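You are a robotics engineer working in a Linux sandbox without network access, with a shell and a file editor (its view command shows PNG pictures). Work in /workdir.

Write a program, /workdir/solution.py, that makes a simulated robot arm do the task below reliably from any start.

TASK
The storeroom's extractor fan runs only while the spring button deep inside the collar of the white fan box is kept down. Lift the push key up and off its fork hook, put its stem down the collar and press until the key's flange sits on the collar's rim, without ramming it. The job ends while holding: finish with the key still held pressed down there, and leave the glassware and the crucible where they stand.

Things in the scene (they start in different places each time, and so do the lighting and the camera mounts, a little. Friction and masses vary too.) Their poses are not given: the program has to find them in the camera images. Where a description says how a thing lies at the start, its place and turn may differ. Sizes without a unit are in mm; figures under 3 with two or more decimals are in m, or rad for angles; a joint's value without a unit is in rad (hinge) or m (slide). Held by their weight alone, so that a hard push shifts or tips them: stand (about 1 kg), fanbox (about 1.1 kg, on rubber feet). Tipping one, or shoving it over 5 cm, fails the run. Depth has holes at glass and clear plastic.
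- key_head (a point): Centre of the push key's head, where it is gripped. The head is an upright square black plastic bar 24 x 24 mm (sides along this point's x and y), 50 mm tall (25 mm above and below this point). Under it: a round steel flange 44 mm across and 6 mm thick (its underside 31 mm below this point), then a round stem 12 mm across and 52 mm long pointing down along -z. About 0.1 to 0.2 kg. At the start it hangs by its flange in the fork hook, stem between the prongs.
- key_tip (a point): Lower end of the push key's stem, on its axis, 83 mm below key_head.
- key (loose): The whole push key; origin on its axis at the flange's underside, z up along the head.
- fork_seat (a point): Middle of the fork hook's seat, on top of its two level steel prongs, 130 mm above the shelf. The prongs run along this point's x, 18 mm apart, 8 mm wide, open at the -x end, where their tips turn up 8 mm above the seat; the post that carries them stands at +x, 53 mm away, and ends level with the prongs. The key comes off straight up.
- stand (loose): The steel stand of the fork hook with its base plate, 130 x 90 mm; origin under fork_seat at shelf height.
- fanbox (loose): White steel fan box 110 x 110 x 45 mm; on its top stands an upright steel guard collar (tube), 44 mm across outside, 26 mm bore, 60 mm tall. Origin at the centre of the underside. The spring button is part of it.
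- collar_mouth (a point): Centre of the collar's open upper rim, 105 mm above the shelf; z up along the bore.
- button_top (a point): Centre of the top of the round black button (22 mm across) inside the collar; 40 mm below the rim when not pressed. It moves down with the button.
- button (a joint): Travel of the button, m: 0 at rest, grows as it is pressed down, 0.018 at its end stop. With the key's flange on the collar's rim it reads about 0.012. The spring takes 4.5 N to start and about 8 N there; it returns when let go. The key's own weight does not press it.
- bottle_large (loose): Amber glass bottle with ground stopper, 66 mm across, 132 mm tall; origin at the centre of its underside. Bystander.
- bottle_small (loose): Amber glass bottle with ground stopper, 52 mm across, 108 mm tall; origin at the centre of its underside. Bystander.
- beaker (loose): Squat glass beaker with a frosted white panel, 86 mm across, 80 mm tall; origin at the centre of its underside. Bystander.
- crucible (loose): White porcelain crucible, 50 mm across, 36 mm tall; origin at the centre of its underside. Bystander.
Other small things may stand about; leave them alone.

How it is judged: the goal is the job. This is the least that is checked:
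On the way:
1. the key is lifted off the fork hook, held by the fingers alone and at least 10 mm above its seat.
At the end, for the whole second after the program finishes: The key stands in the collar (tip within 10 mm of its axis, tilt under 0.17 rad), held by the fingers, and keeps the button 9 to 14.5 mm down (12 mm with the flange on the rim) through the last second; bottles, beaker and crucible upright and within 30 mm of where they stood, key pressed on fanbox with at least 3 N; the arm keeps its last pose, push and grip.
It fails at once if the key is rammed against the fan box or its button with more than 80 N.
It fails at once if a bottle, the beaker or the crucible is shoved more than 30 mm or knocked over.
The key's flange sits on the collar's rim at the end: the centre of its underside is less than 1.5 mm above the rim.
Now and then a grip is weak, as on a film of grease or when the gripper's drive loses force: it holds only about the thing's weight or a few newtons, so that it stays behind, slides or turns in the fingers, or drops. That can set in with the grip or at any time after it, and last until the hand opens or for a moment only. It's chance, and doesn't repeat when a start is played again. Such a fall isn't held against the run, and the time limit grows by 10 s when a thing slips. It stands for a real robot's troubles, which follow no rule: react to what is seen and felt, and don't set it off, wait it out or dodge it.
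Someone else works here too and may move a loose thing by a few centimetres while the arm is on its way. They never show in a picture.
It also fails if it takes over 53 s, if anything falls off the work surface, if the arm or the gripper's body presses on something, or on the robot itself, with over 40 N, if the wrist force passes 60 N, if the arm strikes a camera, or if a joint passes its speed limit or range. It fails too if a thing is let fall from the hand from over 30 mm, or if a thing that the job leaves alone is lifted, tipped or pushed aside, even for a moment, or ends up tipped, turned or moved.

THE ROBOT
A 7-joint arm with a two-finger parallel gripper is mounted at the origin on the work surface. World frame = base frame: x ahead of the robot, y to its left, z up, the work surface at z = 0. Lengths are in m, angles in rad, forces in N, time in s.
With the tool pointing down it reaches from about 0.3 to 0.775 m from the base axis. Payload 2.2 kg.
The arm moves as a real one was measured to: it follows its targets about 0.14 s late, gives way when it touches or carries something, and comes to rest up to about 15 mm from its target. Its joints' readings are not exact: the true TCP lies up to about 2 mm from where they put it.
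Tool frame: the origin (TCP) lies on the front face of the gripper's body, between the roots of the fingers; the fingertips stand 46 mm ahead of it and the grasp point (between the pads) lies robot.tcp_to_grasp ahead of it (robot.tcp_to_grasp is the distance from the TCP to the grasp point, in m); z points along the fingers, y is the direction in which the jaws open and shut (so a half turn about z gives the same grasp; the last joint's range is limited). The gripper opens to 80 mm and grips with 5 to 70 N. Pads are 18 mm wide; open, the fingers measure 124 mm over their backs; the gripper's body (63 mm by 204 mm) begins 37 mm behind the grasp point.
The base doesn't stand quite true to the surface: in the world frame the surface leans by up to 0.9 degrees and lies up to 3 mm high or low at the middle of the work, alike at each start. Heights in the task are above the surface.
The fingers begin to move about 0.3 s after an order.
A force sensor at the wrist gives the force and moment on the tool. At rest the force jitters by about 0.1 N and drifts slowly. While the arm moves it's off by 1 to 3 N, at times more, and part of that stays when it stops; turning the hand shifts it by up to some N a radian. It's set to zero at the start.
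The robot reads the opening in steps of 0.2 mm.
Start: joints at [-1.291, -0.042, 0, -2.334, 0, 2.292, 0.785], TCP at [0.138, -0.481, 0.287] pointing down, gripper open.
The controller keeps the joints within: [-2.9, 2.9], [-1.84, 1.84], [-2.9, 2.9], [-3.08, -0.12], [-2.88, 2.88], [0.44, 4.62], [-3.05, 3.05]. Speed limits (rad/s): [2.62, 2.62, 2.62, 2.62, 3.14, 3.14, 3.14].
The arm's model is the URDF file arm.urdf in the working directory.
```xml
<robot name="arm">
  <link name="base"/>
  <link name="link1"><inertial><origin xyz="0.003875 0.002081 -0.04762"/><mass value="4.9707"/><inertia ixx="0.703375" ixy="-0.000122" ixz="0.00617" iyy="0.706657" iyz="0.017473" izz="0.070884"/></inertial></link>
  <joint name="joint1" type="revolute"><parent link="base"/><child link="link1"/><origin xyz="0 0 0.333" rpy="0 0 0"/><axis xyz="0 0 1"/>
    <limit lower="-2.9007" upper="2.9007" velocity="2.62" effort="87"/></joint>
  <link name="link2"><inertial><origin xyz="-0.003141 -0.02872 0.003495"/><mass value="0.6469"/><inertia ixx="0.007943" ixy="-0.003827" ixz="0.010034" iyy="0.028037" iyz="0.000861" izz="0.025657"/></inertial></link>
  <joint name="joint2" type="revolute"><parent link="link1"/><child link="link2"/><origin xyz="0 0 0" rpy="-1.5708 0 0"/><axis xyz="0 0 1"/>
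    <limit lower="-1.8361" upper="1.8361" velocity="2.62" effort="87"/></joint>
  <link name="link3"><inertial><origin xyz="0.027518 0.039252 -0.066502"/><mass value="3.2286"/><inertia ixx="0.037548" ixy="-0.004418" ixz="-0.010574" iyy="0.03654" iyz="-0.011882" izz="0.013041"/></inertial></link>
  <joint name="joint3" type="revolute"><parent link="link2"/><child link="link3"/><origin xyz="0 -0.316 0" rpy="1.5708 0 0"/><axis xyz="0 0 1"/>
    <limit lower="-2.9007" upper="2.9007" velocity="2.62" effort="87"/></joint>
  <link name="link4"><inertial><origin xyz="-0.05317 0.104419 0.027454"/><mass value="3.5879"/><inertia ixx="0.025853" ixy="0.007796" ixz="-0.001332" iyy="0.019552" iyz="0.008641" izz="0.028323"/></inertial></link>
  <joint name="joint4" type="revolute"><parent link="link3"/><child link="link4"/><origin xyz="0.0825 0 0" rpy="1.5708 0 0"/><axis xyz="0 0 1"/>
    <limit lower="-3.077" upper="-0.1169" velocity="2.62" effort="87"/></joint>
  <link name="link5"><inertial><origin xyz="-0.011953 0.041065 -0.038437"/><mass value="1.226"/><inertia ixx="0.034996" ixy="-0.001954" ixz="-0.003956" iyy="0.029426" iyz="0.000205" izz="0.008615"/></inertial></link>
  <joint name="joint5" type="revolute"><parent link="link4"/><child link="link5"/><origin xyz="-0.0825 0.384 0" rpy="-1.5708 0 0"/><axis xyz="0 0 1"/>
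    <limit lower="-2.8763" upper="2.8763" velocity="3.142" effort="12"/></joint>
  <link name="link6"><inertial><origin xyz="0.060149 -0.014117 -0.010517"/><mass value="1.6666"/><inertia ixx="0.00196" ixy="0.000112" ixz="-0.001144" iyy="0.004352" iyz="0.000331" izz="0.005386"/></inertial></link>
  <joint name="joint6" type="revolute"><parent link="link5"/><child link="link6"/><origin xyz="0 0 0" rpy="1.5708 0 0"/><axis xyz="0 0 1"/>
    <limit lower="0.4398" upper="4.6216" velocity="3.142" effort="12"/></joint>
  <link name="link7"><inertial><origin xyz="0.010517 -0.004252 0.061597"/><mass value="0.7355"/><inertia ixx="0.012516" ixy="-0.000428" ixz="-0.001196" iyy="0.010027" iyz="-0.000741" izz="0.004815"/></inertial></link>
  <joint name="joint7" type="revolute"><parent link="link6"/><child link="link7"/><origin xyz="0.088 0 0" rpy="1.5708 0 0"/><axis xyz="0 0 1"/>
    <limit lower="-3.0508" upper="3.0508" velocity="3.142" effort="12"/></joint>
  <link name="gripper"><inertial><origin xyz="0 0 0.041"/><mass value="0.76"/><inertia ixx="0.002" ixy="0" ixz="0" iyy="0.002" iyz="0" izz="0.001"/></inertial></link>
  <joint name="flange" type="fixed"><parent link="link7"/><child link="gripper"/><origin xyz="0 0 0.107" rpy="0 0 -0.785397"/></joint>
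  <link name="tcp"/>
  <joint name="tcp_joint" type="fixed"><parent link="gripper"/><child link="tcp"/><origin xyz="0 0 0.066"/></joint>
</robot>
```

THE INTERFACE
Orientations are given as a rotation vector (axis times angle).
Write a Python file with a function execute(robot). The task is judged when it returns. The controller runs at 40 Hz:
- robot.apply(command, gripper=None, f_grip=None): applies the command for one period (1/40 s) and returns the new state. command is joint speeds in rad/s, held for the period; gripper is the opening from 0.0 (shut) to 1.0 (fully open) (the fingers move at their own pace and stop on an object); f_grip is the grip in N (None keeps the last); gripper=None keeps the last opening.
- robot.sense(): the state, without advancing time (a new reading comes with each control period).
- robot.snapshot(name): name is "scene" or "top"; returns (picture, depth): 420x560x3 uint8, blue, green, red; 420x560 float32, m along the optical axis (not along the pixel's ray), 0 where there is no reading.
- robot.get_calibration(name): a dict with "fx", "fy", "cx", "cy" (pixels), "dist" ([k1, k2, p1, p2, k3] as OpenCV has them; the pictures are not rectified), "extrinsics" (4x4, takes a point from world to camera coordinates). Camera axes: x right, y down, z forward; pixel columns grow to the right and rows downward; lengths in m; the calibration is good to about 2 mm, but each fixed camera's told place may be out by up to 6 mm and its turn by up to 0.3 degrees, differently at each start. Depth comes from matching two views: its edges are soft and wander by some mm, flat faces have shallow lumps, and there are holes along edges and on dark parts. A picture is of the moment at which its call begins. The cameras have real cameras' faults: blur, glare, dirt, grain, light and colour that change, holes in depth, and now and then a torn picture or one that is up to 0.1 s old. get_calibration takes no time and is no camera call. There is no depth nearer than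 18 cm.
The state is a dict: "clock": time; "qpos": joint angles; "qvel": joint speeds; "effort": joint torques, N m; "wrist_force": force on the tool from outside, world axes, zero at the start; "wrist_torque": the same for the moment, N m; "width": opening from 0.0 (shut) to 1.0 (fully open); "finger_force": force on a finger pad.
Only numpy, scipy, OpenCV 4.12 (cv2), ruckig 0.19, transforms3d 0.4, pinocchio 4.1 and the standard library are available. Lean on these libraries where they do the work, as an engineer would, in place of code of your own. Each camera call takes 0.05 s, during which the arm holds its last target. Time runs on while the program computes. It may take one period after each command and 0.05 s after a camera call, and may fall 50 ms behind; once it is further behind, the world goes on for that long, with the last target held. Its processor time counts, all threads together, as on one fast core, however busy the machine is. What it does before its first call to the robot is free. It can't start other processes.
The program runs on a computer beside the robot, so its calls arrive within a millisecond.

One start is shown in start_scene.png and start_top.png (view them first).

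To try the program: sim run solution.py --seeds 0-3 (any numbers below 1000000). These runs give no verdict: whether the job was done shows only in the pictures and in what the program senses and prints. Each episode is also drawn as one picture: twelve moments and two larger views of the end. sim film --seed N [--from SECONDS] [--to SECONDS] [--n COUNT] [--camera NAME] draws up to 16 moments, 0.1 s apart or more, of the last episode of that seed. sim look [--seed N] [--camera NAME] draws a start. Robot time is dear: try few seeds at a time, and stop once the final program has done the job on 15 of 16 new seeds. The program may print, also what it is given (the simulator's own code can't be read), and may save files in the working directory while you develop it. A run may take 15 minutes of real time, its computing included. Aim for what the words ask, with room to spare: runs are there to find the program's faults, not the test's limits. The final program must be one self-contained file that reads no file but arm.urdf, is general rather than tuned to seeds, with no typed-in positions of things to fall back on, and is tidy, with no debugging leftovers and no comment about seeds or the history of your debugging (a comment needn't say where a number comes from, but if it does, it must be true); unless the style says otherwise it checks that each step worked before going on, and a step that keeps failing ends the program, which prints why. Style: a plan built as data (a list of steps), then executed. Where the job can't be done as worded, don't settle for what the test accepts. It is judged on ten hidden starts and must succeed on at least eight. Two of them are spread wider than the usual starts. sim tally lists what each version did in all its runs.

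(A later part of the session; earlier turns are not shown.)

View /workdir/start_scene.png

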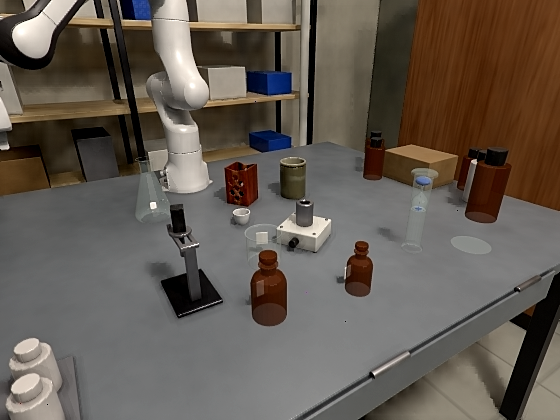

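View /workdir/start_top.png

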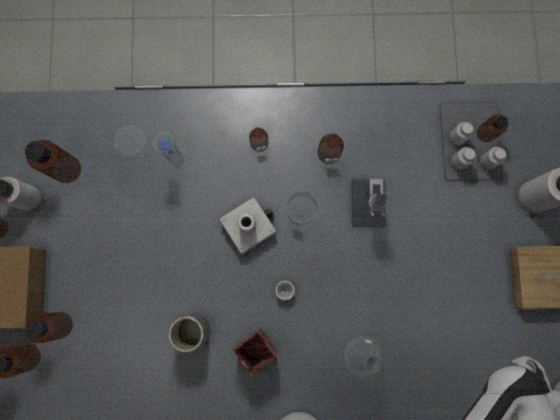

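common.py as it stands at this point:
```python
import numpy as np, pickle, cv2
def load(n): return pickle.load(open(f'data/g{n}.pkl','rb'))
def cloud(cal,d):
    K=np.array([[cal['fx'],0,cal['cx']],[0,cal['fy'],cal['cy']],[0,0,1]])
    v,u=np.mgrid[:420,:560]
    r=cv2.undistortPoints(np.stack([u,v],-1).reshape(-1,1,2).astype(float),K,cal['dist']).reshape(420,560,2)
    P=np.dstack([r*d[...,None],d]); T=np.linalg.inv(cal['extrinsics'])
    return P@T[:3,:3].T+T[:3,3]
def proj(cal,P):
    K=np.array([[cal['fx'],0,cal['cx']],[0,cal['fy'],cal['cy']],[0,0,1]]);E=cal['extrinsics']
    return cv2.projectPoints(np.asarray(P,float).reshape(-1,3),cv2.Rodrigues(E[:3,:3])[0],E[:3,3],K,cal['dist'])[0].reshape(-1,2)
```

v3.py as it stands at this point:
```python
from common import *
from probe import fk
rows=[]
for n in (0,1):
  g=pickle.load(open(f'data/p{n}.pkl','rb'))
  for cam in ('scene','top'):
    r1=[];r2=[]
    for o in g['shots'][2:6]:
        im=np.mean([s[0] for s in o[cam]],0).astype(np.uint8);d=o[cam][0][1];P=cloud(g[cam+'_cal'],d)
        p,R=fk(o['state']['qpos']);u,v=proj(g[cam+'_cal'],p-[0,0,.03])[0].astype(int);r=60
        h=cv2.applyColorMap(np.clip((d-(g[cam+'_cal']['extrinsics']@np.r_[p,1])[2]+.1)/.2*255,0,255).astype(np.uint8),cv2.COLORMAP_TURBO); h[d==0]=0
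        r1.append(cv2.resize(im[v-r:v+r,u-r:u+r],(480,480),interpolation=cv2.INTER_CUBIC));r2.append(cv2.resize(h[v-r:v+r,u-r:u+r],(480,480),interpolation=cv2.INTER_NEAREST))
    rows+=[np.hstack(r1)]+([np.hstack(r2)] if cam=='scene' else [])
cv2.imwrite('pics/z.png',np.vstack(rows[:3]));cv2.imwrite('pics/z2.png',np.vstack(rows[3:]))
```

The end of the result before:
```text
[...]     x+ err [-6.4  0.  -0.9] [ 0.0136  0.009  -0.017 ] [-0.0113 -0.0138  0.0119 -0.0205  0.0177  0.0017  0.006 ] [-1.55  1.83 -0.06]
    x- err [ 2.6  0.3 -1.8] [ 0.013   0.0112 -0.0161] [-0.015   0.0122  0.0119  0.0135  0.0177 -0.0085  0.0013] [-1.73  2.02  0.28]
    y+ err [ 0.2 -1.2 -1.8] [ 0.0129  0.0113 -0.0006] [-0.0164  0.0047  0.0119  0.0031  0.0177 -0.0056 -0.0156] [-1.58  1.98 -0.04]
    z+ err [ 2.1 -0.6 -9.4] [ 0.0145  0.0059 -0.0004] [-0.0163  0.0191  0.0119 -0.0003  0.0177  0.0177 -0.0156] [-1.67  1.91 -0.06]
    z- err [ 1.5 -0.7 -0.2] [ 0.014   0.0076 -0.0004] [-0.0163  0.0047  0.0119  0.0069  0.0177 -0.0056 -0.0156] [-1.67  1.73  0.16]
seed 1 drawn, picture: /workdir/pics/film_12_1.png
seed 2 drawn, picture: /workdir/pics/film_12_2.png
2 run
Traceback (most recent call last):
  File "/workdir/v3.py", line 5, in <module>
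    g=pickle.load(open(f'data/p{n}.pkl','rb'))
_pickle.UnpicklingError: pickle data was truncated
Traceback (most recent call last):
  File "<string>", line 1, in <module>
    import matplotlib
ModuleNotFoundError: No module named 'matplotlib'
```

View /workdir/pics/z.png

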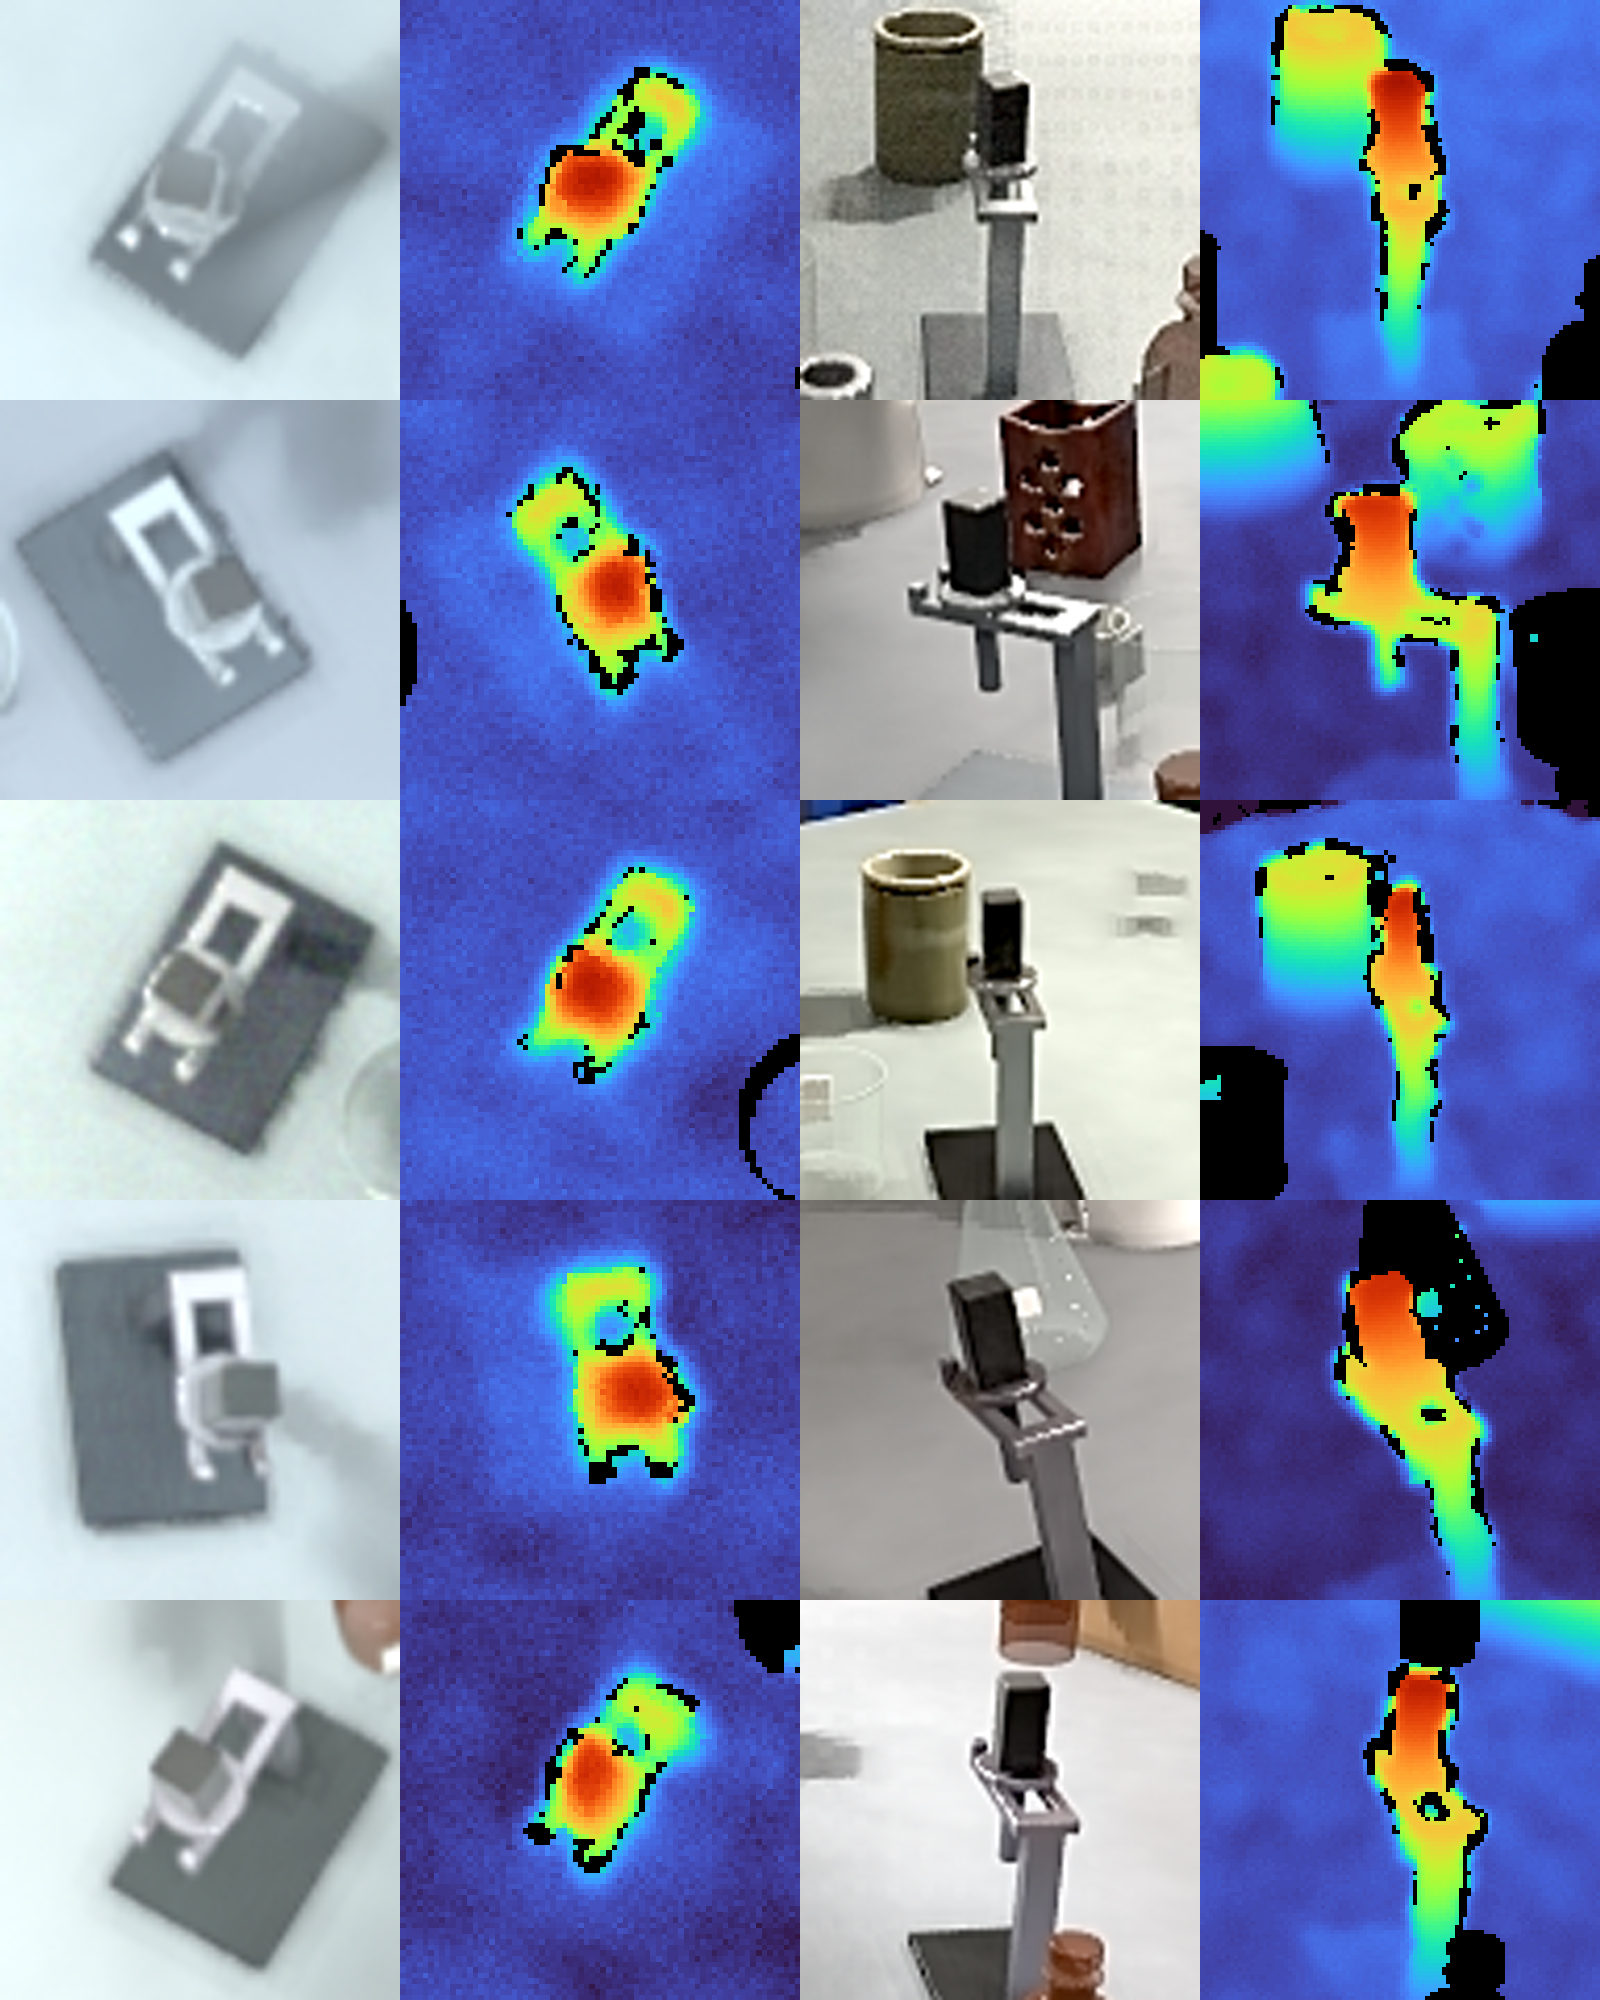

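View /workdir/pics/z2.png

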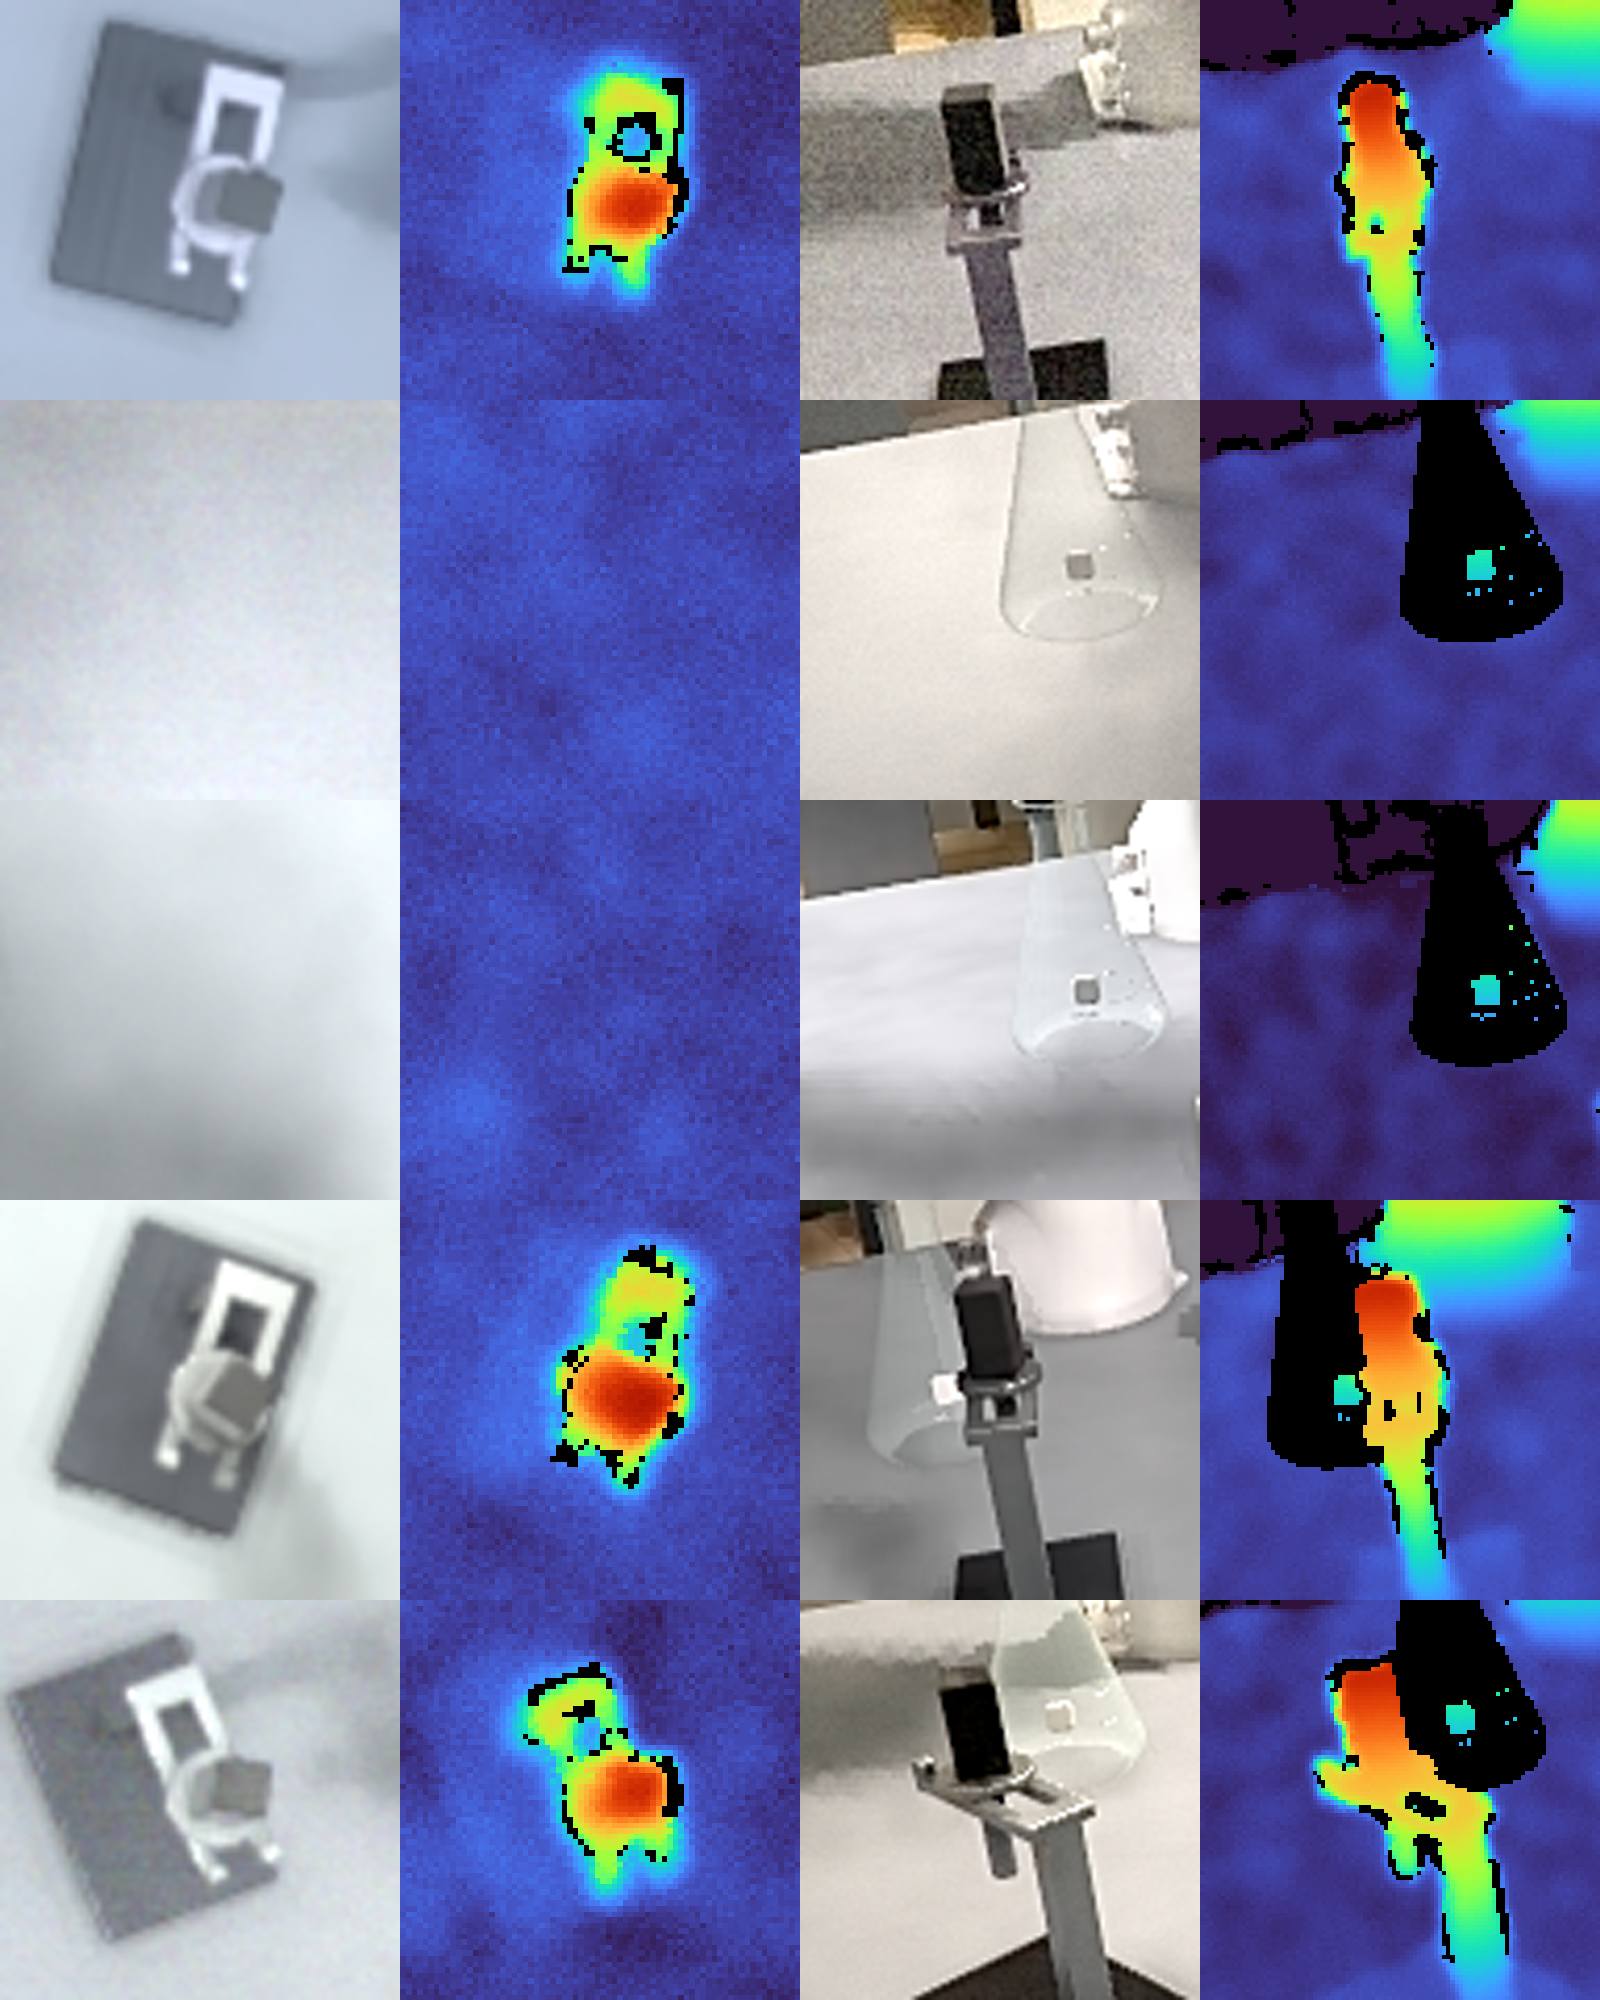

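```bash
cd /workdir; ls -la data; cat > salv.py <<'E'
import pickle
from common import *
for n in (0,1):
    u=pickle._Unpickler(open(f'data/p{n}.pkl','rb'))
    try:u.load()
    except Exception as e:print(type(e))
    shots=[v for v in u.memo.values() if isinstance(v,dict) and 'tag' in v]
    g=load(n+1);print([s['tag'] for s in shots])
    pickle.dump({'shots':shots,'scene_cal':g['scene_cal'],'top_cal':g['top_cal']},open(f'data/q{n}.pkl','wb'))
E
python3 salv.py; sed -i 's#data/p{n}#data/q{n}#' v3.py; python3 v3.py
```

View /workdir/pics/z.png

View /workdir/pics/z2.png

```text
total 291920
drwxr-xr-x 2 agent agent     4096 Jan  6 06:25 .
drwxr-xr-x 4 agent agent     4096 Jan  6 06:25 ..
-rw-r--r-- 1 agent agent 16466300 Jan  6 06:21 g0.pkl
-rw-r--r-- 1 agent agent 16466300 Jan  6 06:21 g1.pkl
-rw-r--r-- 1 agent agent 16466300 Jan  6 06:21 g2.pkl
-rw-r--r-- 1 agent agent 16466300 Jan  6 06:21 g3.pkl
-rw-r--r-- 1 agent agent 16466300 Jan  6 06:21 g4.pkl
-rw-r--r-- 1 agent agent 16466300 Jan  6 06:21 g5.pkl
-rw-r--r-- 1 agent agent 16466300 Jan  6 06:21 g6.pkl
-rw-r--r-- 1 agent agent 16466300 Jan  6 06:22 g7.pkl
-rw-r--r-- 1 agent agent 16466300 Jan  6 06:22 g8.pkl
-rw-r--r-- 1 agent agent 16466300 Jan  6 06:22 g9.pkl
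-rw-r--r-- 1 agent agent 67108864 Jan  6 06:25 p0.pkl
-rw-r--r-- 1 agent agent 67108864 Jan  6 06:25 p1.pkl
<class 'EOFError'>
['start', 'high', 'open0', 'open-.5', 'shut-.5', 'shut1']
<class 'EOFError'>
['start', 'high', 'open0', 'open-.5', 'shut-.5', 'shut1']
```

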